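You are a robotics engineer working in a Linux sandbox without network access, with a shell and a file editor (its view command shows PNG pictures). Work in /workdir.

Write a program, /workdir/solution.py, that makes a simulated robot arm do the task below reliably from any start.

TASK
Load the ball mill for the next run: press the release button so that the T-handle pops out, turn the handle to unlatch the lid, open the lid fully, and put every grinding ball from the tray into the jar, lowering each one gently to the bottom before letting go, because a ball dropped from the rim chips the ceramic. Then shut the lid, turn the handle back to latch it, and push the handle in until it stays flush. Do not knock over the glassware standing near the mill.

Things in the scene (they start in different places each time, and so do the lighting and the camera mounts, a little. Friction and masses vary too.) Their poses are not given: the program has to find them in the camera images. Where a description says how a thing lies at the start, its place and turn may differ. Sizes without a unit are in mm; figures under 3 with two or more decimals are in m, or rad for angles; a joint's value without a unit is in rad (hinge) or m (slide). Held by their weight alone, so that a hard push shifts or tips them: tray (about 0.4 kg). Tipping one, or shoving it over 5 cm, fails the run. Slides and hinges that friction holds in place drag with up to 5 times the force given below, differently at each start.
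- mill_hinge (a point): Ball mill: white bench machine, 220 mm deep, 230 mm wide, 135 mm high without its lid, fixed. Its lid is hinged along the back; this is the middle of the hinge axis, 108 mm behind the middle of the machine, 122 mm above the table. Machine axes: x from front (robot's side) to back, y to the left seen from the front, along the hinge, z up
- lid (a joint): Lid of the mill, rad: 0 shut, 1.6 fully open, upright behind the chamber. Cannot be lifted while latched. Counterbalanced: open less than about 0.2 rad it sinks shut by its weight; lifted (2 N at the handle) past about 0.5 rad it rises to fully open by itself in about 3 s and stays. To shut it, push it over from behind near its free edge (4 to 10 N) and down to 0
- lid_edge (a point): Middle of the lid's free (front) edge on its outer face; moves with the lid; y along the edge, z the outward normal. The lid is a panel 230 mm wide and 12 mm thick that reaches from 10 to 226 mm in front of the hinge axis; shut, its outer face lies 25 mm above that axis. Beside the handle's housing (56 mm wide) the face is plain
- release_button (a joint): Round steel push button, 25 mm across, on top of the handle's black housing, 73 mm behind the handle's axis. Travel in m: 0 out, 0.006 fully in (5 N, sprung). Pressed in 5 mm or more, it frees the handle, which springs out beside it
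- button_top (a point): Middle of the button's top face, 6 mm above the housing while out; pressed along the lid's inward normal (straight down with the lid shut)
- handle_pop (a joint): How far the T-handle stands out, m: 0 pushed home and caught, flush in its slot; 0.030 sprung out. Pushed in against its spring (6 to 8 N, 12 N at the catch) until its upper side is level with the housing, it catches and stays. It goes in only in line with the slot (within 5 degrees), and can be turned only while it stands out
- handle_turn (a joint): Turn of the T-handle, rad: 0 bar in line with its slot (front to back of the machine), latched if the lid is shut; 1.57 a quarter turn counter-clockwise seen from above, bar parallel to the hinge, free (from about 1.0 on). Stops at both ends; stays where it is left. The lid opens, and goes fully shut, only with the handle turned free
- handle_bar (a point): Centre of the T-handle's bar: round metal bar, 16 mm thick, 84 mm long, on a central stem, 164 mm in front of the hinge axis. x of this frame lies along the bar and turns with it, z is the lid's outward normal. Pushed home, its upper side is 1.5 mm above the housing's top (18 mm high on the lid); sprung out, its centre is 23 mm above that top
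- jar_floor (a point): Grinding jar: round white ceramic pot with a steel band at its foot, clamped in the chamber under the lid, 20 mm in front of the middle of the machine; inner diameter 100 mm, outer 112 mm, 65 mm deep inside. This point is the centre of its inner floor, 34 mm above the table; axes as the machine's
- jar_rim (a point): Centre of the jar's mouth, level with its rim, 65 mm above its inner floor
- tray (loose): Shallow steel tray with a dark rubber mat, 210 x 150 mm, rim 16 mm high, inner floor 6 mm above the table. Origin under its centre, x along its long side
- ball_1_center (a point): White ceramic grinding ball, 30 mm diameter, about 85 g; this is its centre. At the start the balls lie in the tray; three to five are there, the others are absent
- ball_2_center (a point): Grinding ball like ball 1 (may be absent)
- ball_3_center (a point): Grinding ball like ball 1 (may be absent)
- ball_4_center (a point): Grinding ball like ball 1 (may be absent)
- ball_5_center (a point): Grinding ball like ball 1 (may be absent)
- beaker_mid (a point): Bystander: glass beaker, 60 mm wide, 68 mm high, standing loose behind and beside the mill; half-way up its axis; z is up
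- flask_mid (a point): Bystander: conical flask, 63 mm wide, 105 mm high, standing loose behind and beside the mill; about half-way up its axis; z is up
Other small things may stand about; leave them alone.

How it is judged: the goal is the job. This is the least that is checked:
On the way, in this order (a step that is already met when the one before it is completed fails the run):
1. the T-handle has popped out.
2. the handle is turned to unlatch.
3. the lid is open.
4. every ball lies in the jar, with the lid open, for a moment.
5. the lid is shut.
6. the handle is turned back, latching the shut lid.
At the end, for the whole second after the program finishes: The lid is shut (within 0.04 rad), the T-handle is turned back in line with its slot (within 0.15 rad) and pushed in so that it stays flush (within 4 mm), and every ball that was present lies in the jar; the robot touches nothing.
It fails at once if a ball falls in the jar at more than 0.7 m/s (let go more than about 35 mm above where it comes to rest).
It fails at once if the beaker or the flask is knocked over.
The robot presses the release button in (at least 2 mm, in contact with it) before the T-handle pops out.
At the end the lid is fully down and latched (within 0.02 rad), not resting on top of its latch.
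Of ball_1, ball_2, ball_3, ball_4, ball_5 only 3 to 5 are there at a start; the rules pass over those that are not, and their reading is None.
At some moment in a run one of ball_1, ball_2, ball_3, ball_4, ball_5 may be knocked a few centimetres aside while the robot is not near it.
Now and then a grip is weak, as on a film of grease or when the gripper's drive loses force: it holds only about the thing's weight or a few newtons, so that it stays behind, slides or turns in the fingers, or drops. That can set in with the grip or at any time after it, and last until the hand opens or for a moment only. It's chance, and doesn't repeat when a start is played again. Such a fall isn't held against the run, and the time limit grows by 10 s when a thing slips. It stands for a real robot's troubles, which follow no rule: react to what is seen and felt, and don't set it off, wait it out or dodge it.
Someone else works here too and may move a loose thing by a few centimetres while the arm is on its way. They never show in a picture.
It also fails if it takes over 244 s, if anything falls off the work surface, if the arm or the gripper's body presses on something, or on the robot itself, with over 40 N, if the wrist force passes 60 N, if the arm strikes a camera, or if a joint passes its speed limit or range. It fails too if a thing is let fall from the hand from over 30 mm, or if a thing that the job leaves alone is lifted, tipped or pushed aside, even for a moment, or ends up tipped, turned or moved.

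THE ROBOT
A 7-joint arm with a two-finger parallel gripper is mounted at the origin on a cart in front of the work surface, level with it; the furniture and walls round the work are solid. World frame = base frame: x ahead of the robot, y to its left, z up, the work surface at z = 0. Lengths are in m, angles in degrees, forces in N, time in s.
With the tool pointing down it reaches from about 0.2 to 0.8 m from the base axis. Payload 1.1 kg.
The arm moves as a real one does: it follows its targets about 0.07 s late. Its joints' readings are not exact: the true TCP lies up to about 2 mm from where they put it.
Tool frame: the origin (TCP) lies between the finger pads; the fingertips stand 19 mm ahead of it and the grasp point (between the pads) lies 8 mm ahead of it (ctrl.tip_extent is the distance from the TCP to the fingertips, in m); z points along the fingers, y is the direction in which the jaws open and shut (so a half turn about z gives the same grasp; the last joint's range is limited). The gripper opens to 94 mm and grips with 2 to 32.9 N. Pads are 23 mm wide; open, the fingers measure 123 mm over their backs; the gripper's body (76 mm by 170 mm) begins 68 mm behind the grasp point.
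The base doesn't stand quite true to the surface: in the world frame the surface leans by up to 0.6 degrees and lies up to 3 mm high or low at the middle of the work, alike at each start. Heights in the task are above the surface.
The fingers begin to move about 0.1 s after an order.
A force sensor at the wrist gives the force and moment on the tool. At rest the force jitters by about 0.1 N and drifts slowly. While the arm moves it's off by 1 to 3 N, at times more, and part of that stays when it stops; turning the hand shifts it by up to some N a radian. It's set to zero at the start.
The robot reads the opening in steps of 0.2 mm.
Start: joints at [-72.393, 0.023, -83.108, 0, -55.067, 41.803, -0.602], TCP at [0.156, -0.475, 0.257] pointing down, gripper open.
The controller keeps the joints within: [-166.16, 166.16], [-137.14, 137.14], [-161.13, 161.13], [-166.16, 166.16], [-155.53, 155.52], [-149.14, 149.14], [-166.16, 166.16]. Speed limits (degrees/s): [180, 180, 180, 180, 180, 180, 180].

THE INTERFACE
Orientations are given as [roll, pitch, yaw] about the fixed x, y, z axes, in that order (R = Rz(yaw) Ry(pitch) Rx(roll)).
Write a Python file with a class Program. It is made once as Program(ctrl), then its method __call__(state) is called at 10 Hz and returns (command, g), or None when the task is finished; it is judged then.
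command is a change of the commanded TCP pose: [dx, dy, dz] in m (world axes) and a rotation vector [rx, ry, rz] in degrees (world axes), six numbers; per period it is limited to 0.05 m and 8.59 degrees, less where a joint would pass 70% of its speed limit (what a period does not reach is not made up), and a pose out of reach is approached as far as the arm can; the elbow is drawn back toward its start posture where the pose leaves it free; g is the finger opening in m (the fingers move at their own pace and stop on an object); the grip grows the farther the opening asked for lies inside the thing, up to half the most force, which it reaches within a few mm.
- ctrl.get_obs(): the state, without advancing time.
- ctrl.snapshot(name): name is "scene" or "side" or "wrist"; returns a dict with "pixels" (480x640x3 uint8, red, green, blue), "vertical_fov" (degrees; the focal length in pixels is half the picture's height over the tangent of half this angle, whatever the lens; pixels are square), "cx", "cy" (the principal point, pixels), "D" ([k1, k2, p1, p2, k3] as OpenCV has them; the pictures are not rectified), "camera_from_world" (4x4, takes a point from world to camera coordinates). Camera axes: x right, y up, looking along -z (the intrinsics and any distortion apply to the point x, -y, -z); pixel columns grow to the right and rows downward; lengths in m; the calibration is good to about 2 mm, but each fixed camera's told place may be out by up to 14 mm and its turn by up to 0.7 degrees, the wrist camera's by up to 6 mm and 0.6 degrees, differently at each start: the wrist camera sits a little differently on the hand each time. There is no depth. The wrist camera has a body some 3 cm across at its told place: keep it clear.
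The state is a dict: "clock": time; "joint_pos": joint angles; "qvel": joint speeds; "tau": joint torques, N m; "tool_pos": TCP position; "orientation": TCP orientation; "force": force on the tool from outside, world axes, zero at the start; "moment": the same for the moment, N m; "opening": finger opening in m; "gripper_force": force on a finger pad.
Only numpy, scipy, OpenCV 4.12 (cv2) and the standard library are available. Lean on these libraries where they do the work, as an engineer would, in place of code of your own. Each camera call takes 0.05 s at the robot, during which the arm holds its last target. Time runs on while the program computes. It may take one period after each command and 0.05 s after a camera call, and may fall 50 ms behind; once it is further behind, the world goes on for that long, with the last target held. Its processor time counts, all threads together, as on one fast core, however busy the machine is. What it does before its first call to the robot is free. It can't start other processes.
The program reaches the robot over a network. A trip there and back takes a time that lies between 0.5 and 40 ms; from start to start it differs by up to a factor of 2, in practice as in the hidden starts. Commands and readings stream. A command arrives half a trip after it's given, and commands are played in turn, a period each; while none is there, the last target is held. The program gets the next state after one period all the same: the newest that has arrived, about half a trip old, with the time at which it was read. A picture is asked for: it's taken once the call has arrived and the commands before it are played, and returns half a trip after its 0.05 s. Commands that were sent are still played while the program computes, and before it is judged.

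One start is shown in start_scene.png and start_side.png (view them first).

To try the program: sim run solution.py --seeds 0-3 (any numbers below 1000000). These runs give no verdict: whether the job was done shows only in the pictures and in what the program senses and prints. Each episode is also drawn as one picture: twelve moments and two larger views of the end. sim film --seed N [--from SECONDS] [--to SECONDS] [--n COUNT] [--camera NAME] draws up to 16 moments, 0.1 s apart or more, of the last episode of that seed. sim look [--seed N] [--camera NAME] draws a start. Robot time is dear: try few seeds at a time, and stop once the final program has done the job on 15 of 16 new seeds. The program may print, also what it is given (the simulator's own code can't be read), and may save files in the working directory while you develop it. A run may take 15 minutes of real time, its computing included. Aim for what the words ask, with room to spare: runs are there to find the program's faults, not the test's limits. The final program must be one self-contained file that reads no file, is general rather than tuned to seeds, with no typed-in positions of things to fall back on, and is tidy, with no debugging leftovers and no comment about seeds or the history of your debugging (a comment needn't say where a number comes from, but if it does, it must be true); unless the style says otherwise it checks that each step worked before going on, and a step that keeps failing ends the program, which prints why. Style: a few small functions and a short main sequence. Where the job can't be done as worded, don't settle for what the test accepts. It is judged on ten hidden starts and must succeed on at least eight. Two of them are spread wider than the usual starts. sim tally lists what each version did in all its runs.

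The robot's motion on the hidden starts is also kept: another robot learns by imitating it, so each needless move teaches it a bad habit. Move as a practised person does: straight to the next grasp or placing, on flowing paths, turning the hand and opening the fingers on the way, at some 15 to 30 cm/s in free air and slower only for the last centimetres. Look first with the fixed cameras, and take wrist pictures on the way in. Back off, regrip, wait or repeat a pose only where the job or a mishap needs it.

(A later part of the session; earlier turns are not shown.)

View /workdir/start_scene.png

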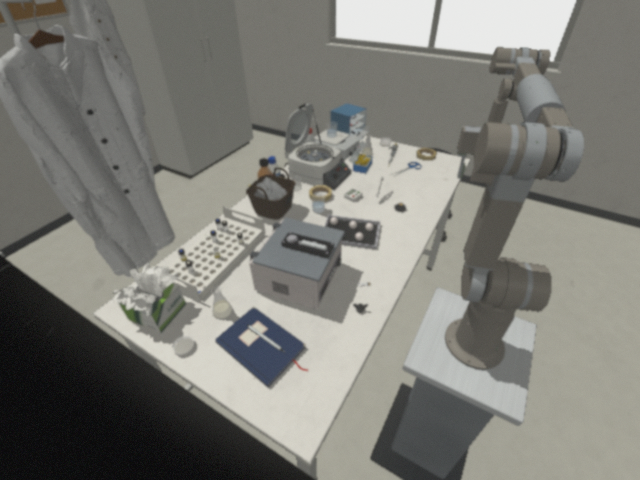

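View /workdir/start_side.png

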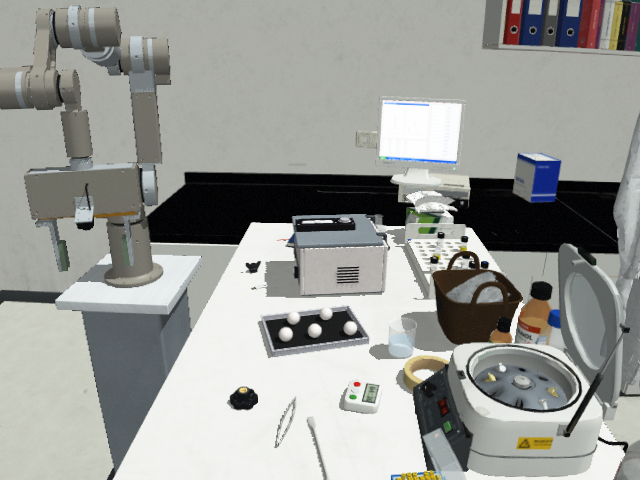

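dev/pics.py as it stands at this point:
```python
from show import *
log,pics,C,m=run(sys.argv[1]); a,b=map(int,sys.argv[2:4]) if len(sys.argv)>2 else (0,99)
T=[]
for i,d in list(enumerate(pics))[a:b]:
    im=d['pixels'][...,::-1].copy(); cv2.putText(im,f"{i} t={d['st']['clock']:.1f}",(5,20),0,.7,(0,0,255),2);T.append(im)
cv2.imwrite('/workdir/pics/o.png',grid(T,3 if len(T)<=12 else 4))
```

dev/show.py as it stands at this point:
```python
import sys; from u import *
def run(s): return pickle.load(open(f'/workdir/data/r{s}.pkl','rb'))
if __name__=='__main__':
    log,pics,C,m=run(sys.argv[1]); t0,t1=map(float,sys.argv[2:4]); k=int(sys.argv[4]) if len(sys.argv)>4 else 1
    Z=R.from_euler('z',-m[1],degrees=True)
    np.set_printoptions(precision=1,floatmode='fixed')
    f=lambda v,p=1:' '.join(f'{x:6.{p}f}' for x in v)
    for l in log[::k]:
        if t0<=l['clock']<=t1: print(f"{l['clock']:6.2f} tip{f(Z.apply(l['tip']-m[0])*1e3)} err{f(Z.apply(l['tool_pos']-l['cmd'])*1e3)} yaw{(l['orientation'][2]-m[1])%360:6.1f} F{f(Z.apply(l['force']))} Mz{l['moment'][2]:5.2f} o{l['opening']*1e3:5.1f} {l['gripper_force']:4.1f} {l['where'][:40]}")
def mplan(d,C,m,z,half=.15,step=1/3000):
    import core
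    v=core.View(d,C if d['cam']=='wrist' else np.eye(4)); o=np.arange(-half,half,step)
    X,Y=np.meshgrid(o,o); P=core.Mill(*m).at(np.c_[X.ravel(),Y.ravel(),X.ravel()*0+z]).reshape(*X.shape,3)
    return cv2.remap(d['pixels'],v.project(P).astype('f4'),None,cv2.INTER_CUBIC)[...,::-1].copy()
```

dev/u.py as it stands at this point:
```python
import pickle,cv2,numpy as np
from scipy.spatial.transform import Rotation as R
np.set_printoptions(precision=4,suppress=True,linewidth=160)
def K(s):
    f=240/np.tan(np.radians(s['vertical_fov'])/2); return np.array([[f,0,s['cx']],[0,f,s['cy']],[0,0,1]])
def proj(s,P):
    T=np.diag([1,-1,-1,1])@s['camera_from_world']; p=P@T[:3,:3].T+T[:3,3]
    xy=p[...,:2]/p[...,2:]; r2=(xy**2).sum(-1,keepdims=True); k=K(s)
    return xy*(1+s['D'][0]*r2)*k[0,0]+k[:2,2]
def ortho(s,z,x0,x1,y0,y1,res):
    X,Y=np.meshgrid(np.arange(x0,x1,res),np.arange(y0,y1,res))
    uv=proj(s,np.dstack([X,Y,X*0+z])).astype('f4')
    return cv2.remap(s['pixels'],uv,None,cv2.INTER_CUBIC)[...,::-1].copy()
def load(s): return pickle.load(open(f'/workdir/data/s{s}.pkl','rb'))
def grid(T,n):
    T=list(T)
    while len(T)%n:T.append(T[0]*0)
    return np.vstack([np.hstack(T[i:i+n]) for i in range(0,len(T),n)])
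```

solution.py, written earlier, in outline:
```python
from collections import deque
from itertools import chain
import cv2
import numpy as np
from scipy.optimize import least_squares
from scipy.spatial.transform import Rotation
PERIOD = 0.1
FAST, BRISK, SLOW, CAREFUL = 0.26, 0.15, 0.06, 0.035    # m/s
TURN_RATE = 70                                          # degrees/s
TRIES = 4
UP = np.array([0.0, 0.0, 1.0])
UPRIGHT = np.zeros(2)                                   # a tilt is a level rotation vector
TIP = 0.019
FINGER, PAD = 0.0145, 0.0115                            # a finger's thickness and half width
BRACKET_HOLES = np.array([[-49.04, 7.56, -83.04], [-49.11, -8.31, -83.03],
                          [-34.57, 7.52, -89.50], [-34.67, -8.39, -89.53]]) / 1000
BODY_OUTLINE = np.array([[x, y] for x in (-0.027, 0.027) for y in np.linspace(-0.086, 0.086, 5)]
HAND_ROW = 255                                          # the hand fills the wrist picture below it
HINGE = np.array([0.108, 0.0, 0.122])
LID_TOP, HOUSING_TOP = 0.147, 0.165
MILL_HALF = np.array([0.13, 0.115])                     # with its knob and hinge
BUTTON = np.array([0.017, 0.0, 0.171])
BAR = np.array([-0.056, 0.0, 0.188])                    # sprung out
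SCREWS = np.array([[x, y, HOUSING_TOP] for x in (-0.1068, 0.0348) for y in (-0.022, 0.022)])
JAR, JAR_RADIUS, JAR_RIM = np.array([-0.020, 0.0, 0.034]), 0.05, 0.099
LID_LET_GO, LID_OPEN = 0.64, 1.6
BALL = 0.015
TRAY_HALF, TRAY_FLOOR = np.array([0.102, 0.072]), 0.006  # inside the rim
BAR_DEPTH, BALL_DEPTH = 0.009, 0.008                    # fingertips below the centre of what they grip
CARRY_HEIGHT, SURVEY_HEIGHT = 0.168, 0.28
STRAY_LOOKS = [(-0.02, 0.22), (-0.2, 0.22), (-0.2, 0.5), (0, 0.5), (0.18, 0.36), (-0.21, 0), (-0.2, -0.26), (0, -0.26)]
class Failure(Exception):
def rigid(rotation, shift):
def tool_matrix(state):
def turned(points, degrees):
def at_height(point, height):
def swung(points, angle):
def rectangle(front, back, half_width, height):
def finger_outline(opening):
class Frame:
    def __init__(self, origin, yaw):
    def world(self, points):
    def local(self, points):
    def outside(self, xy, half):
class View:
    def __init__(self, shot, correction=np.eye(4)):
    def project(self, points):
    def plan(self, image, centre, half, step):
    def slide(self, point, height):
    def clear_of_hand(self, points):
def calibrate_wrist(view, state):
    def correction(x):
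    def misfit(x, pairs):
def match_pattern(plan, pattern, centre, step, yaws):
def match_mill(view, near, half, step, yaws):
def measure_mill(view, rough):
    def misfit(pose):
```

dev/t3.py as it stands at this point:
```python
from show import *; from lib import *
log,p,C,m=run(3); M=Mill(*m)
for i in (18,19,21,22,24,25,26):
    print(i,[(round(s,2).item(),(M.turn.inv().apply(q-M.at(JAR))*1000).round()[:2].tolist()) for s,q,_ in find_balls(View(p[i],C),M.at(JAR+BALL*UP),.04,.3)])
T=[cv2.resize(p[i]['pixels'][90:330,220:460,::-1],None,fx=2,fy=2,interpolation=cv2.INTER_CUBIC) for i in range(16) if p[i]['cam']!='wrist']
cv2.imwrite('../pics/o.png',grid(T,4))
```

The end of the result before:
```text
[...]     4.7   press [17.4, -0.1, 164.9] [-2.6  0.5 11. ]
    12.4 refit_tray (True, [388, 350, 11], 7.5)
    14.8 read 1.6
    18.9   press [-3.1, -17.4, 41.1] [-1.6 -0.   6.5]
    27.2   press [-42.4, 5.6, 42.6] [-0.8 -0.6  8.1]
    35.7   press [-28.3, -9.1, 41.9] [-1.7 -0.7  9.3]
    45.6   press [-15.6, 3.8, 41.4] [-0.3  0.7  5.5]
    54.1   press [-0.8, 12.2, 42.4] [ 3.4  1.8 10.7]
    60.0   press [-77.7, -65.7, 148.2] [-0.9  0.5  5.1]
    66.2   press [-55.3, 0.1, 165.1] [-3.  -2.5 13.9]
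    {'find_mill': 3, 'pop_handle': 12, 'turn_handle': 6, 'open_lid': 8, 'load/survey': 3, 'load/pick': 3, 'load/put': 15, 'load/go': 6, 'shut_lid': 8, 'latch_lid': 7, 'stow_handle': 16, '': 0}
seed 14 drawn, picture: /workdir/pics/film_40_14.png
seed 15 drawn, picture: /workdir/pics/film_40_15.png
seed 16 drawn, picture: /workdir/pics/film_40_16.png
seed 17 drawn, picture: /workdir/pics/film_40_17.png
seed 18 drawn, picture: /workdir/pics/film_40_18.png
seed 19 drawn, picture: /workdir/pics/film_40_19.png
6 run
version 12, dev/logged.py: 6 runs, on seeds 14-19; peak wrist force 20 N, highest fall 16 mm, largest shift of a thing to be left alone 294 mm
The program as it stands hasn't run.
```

```bash
cd /workdir; awk '/^seed 15/,/^seed 16/' data/out.txt | head -50; sim tally | tail -6; cd dev; python3 pics.py 15 4 24
```

View /workdir/pics/o.png

```text
seed 15: ran (77.69 s, 0.31 s of it while the program computed)
  peaks (forces smoothed over 0.04 s; joint_speed as a share of its limit): {'wrist_N': 20.35, 'joint_speed': 0.41}; upsets: ['ball_4 knocked at 30.6 s']
  printed:
    2.5 measure_mill ([606, -64, -1], np.float64(-13.2))
    4.7   press [17.4, -0.1, 163.6] [-4.3  0.5 13.1]
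    12.5 refit_tray (True, [471, 366, 11], 15.0)
    12.5 spot_balls [[506, 410], [440, 393], [415, 317]]
    12.5 plan_placing ((18, -6), (18, -6), 0, 'pre', [])
    13.2 spot_balls [[417, 315], [442, 390], [507, 407]]
    14.8 read 1.56
    16.9 plan_placing ((18, -6), (18, -6), 0, 'balls', [])
    18.8   press [-1.8, -5.8, 42.6] [-1.3  0.2  7.5]
    18.9 plan_placing ((-24, 0), (6, -12), 0, 'pre', [(18, -6)])
    21.7 spot_balls [[509, 414], [443, 397]]
    25.7 plan_placing ((-24, 0), (6, 12), 0, 'balls', [(21, -7)])
    29.0   press [-12.7, 12.2, 43.0] [-2.4 -0.2  5.2]
    29.1 plan_placing ((-23, -6), (-23, -6), 15, 'pre', [(32, -8), (6, 12)])
    31.9 spot_balls [[409, 403]]
    31.9 refit_tray (True, [481, 379, 11], 15.0)
    31.9 spot_balls [[584, 346], [409, 403]]
    36.0 refit_tray (True, [476, 367, 11], 12.5)
    36.0 spot_balls []
    39.0 spot_balls [[584, 346]]
    40.1 spot_balls [[584, 347]]
    43.7 plan_placing ((-24, 0), (0, 14), 0, 'balls', [(10, 10), (32, -11)])
    47.5   press [-20.7, 13.6, 39.4] [-8.7 -0.4  1.5]
    47.6 plan_placing ((-17, -17), (-17, -17), 45, 'pre', [(30, 16), (32, -14), (0, 14)])
    50.3 refit_tray (True, [489, 356, 11], 5.0)
    50.3 spot_balls []
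    53.4 spot_balls []
    54.3 spot_balls [[327, 58]]
    55.4 spot_balls [[327, 52]]
    58.5 plan_placing ((-5, -13), (-5, -13), -45, 'balls', [(34, -12), (27, 18), (-15, 9)])
    61.6   press [-24.4, -13.1, 39.9] [-0.9  0.6  6.4]
    68.6   press [-77.7, -66.1, 146.8] [-2.2 -0.2  6.9]
    74.9   press [-55.1, -0.4, 163.8] [-4.5 -2.2 14.8]
    TAG 0.42147
    {'find_mill': 3, 'pop_handle': 15, 'turn_handle': 13, 'open_lid': 8, 'load/survey': 5, 'load/pick': 8, 'load/put': 10, 'load/go': 10, 'load/search': 3, 'shut_lid': 9, 'latch_lid': 10, 'stow_handle': 20, '': 0}
seed 16: ran (69.23 s, 0.06 s of it while the program computed)
seed 15 drawn, picture: /workdir/pics/film_40_15.png
seed 16 drawn, picture: /workdir/pics/film_40_16.png
version 8, dev/logged.py: 4 runs, on seeds 8-11; peak wrist force 20 N, highest fall 8 mm, largest shift of a thing to be left alone 3 mm
version 9, dev/logged.py: 1 runs, on seeds 12; peak wrist force 18 N, highest fall 51 mm, largest shift of a thing to be left alone 12 mm
version 10, dev/logged.py: 1 runs, on seeds 13; peak wrist force 15 N, highest fall 116 mm, largest shift of a thing to be left alone 0 mm
version 11, dev/logged.py: 2 runs, on seeds 13-14; peak wrist force 18 N, highest fall 115 mm, largest shift of a thing to be left alone 0 mm
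version 12, dev/logged.py: 6 runs, on seeds 14-19; peak wrist force 20 N, highest fall 16 mm, largest shift of a thing to be left alone 294 mm
The program as it stands hasn't run.
```

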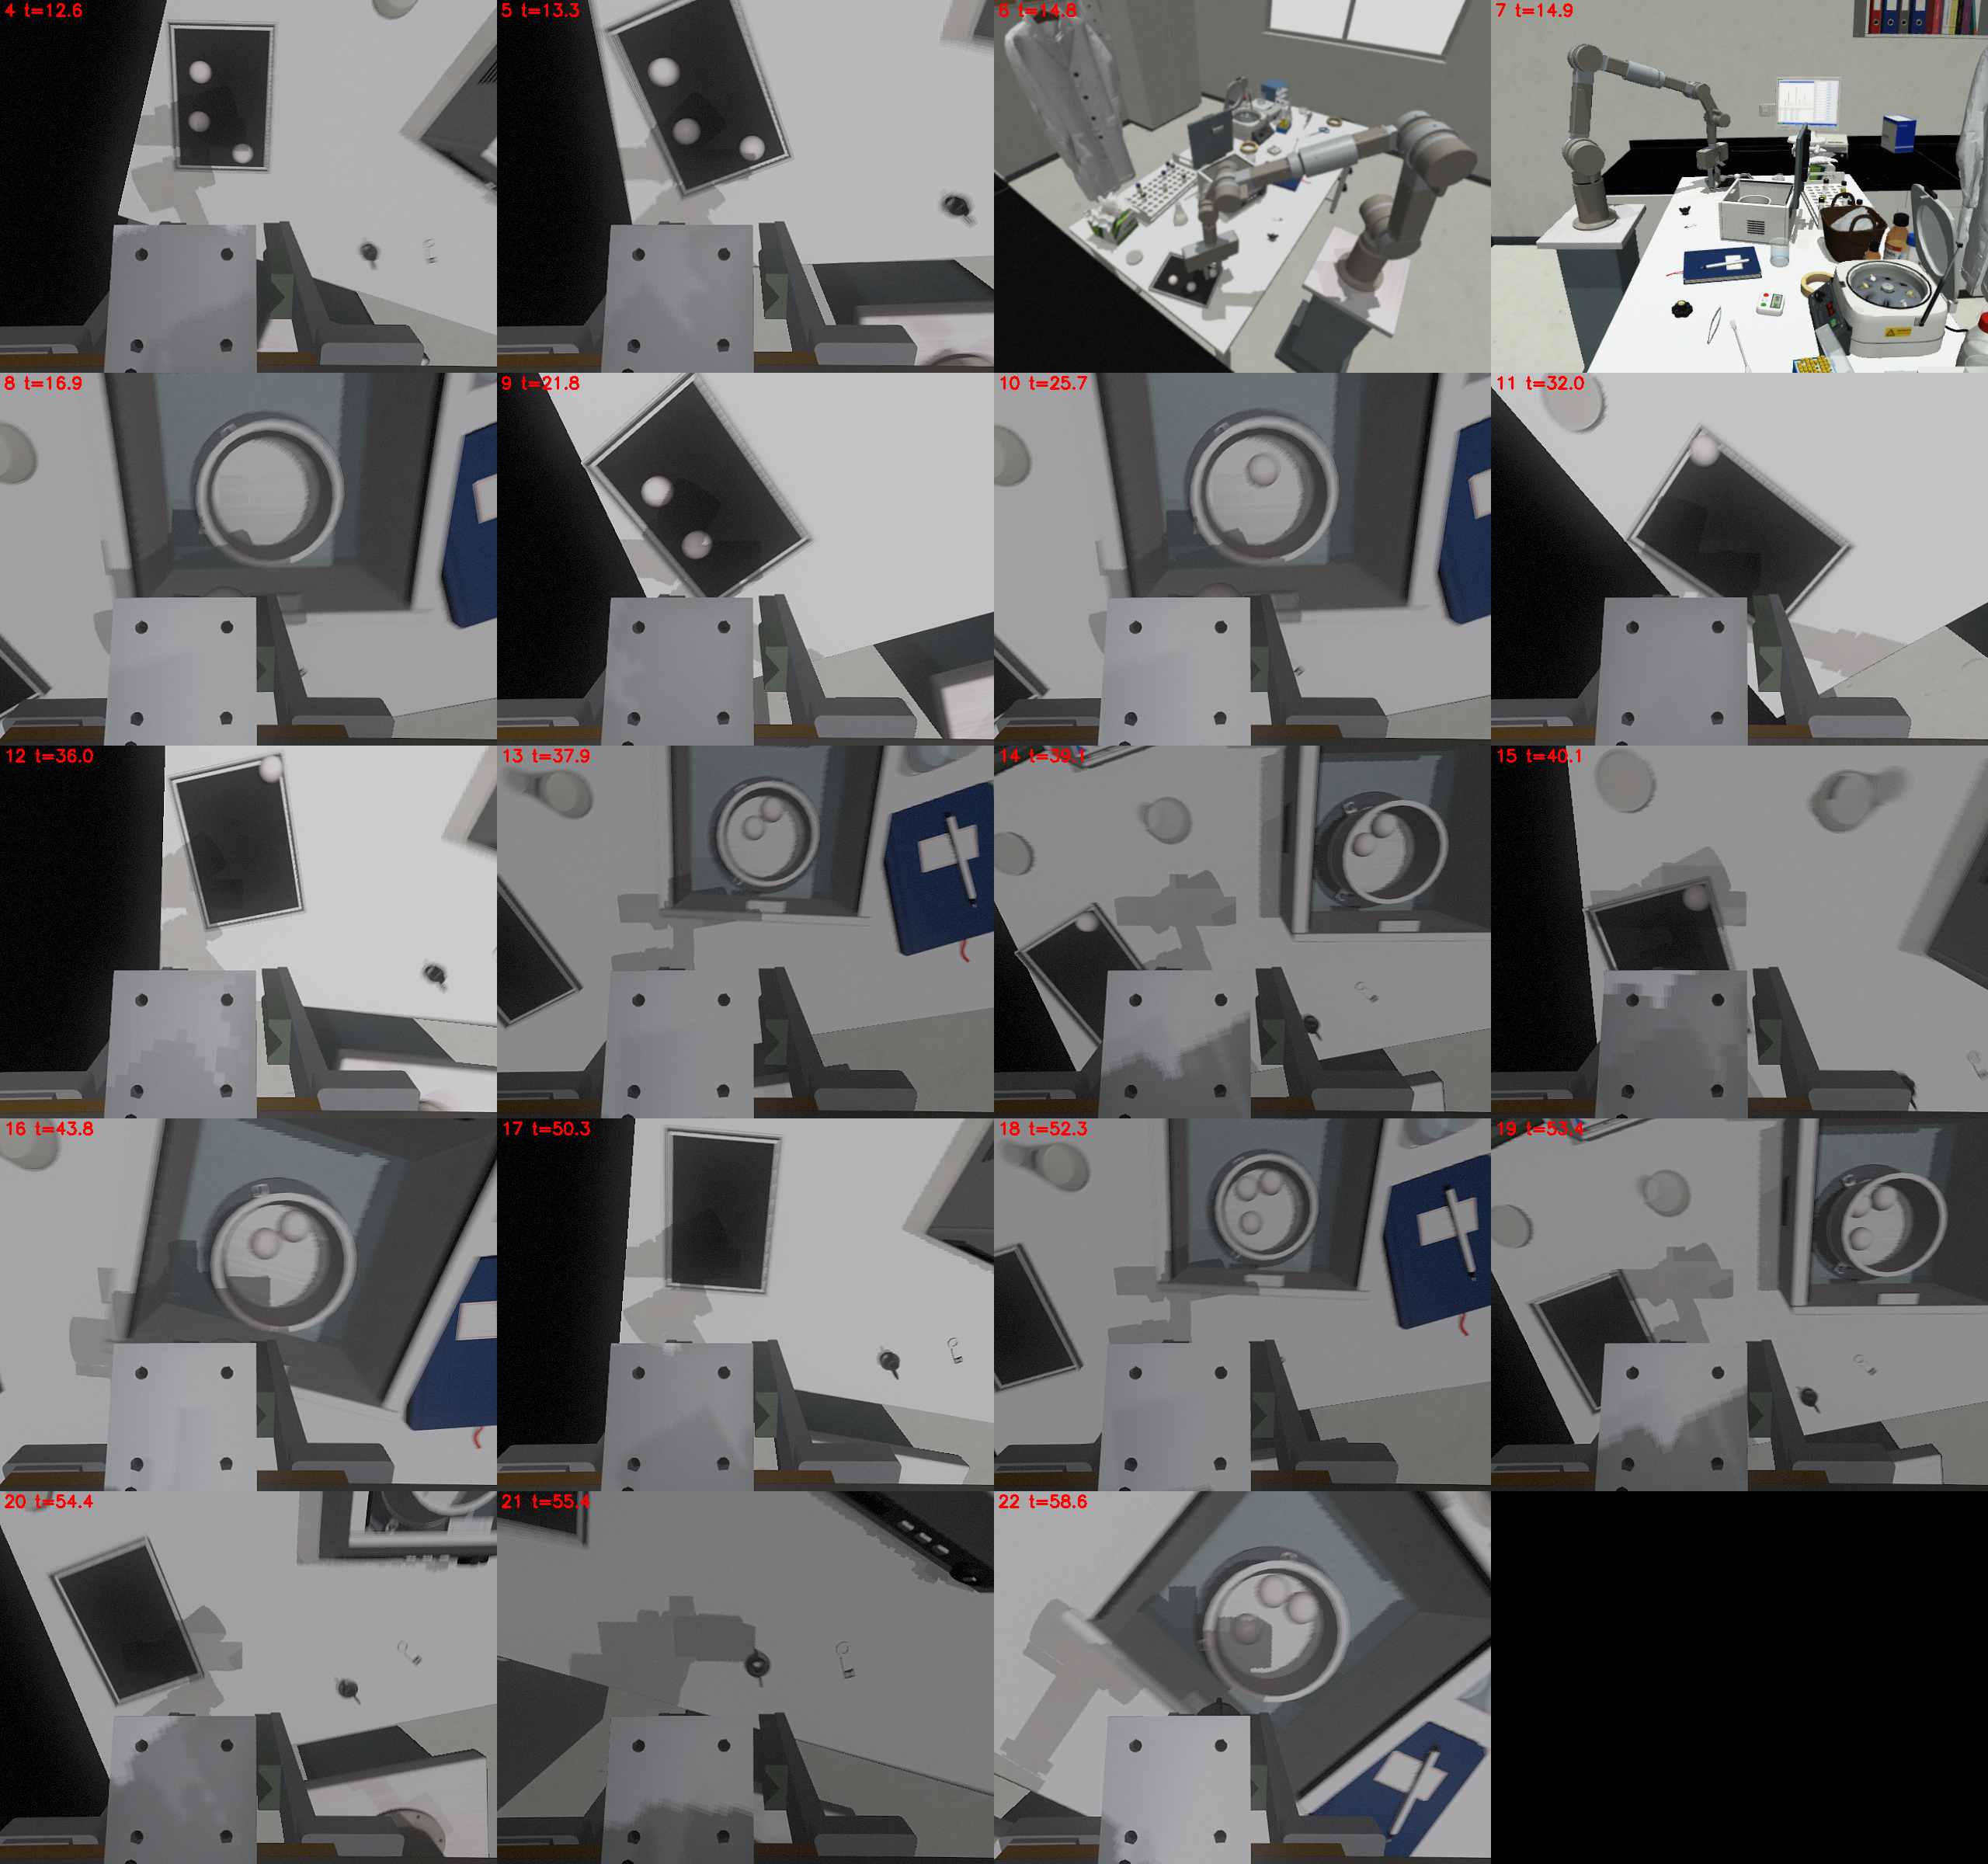

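```bash
cd /workdir/dev; cat > t12.py <<'E'
import sys; sys.path.insert(0,'..')
from show import *
import solution as S
from scipy.ndimage import uniform_filter1d
def pts(field,loops):
    along = (np.roll(loops, 1, 1) - np.roll(loops, -1, 1)) @ [1, 1j]
    edges = cv2.remap(field, loops.astype(np.float32), None, cv2.INTER_LINEAR) @ [1, 1j]
    return -(edges * np.exp(-2j * np.angle(along))).real
def cands(view,centre,half):
    step=.001
    edges = S.edge_field(view.plan(view.log, centre, half + S.BALL, step))
    ring = np.add.outer(1j * np.arange(-20, 21), np.arange(-20, 21))
    ring = np.exp(2j * np.angle(ring) - ((abs(ring) - 16) / 2) ** 2); ring /= abs(ring).sum()
    votes = cv2.filter2D(edges[..., 0], -1, ring.real) + cv2.filter2D(edges[..., 1], -1, ring.imag)
    rows, columns = np.nonzero((votes == cv2.dilate(votes, np.ones((11, 11)))) & (votes > 0.2))
    field = S.edge_field(view.log); nudges = np.mgrid[-4:5, -4:5, 0:1].reshape(3, -1).T * 0.0006
    out=[]
    for k,i in enumerate(np.argsort(-votes[rows, columns])[:30]):
        trials = centre + np.r_[np.array([columns[i], rows[i]]) - len(votes) // 2, 0] * step + nudges
        P=pts(field, S.ball_outlines(view, trials)); full=P.mean(1); half_=uniform_filter1d(P,18,1,mode='wrap').max(1)
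        j=(full+half_).argmax(); b=trials[j]; c=view.project(b); o=S.ball_outlines(view,b[None])
        g=lambda f: cv2.remap(view.gray,(c+f*(o-c)).astype('f4'),None,1)[0]
        out.append(dict(b=b,k=k,v=votes[rows[i],columns[i]],full=full[j],half=half_[j],w=S.is_white(view,b),row=c[1],col=c[0],rel=np.median(g(.5))/(np.median(g(1.4))+1),rel2=np.median(g(.5))/(np.percentile(g(1.4),20)+1),ab=np.median(g(.5))/np.percentile(view.gray[::8,::8],90)))
    out.sort(key=lambda d:-d['full']-d['half']); keep=[]
    for d in out:
        if d['w'] and all(np.linalg.norm(d['b']-e['b'])>.024 for e in keep): keep.append(d)
    return keep
D=[];tiles=[]
for s in [2,3,5,6,7,8,9,10,11,12,13,14,15,16,17,18,19]:
    log,pics,C,m=run(s); M=S.Frame(*m); T=None
    for i,p in enumerate(pics):
        if p['cam']!='wrist' or p['st']['clock']<8: continue
        v=S.View(p,C); t=p['st']['tool_pos']
        if M.outside(t[:2],S.MILL_HALF)<0: continue
        if T is None: T=S.match_tray(v,np.r_[v.eye[:2],0],.25,.0025,np.arange(-60,60,2.5))[1]
        for d in cands(v,np.r_[v.eye[:2],M.origin[2]+.021],.25):
            if M.outside(d['b'][:2],S.MILL_HALF)<0: continue
            d.update(s=s,i=i,out=T.outside(d['b'][:2],S.TRAY_HALF),tile=cv2.resize(cv2.getRectSubPix(v.rgb,(70,70),(d['col'],d['row'])),(140,140))[...,::-1].copy()); D.append(d)
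pickle.dump(D,open('../data/cands.pkl','wb'))
E
python3 t12.py; cat > t13.py <<'E'
from u import *
D=pickle.load(open('../data/cands.pkl','rb'))
L=[d for d in D if d['full']<.88 and d['row']<270 and d['row']>0 and 0<d['col']<640 and (d['full']+d['half'])/2>(.42 if d['out']<.005 else .6)]
L.sort(key=lambda d:(d['out']>.005,-d['half']-d['full'])); T=[]
print(len(D),len(L), 'max row of good', sorted(round(d['row']) for d in D if d['full']>.88)[-8:])
for d in L[:130]:
    t=np.vstack([d['tile'],np.zeros((44,140,3),'u1')])
    for k,x in enumerate([f"{d['s']}/{d['i']} o{d['out']*1e3:.0f} k{d['k']}",f"f{d['full']:.2f} h{d['half']:.2f} v{d['v']:.2f}",f"r{d['rel']:.2f} {d['rel2']:.1f} a{d['ab']:.2f}"]): cv2.putText(t,x,(1,152+14*k),0,.42,(0,255,255),1)
    T.append(t)
cv2.imwrite('../pics/o.png',grid(T,13))
E
python3 t13.py
```

View /workdir/pics/o.png

```text
1794 145 max row of good [243, 244, 245, 252, 254, 271, 273, 324]
```

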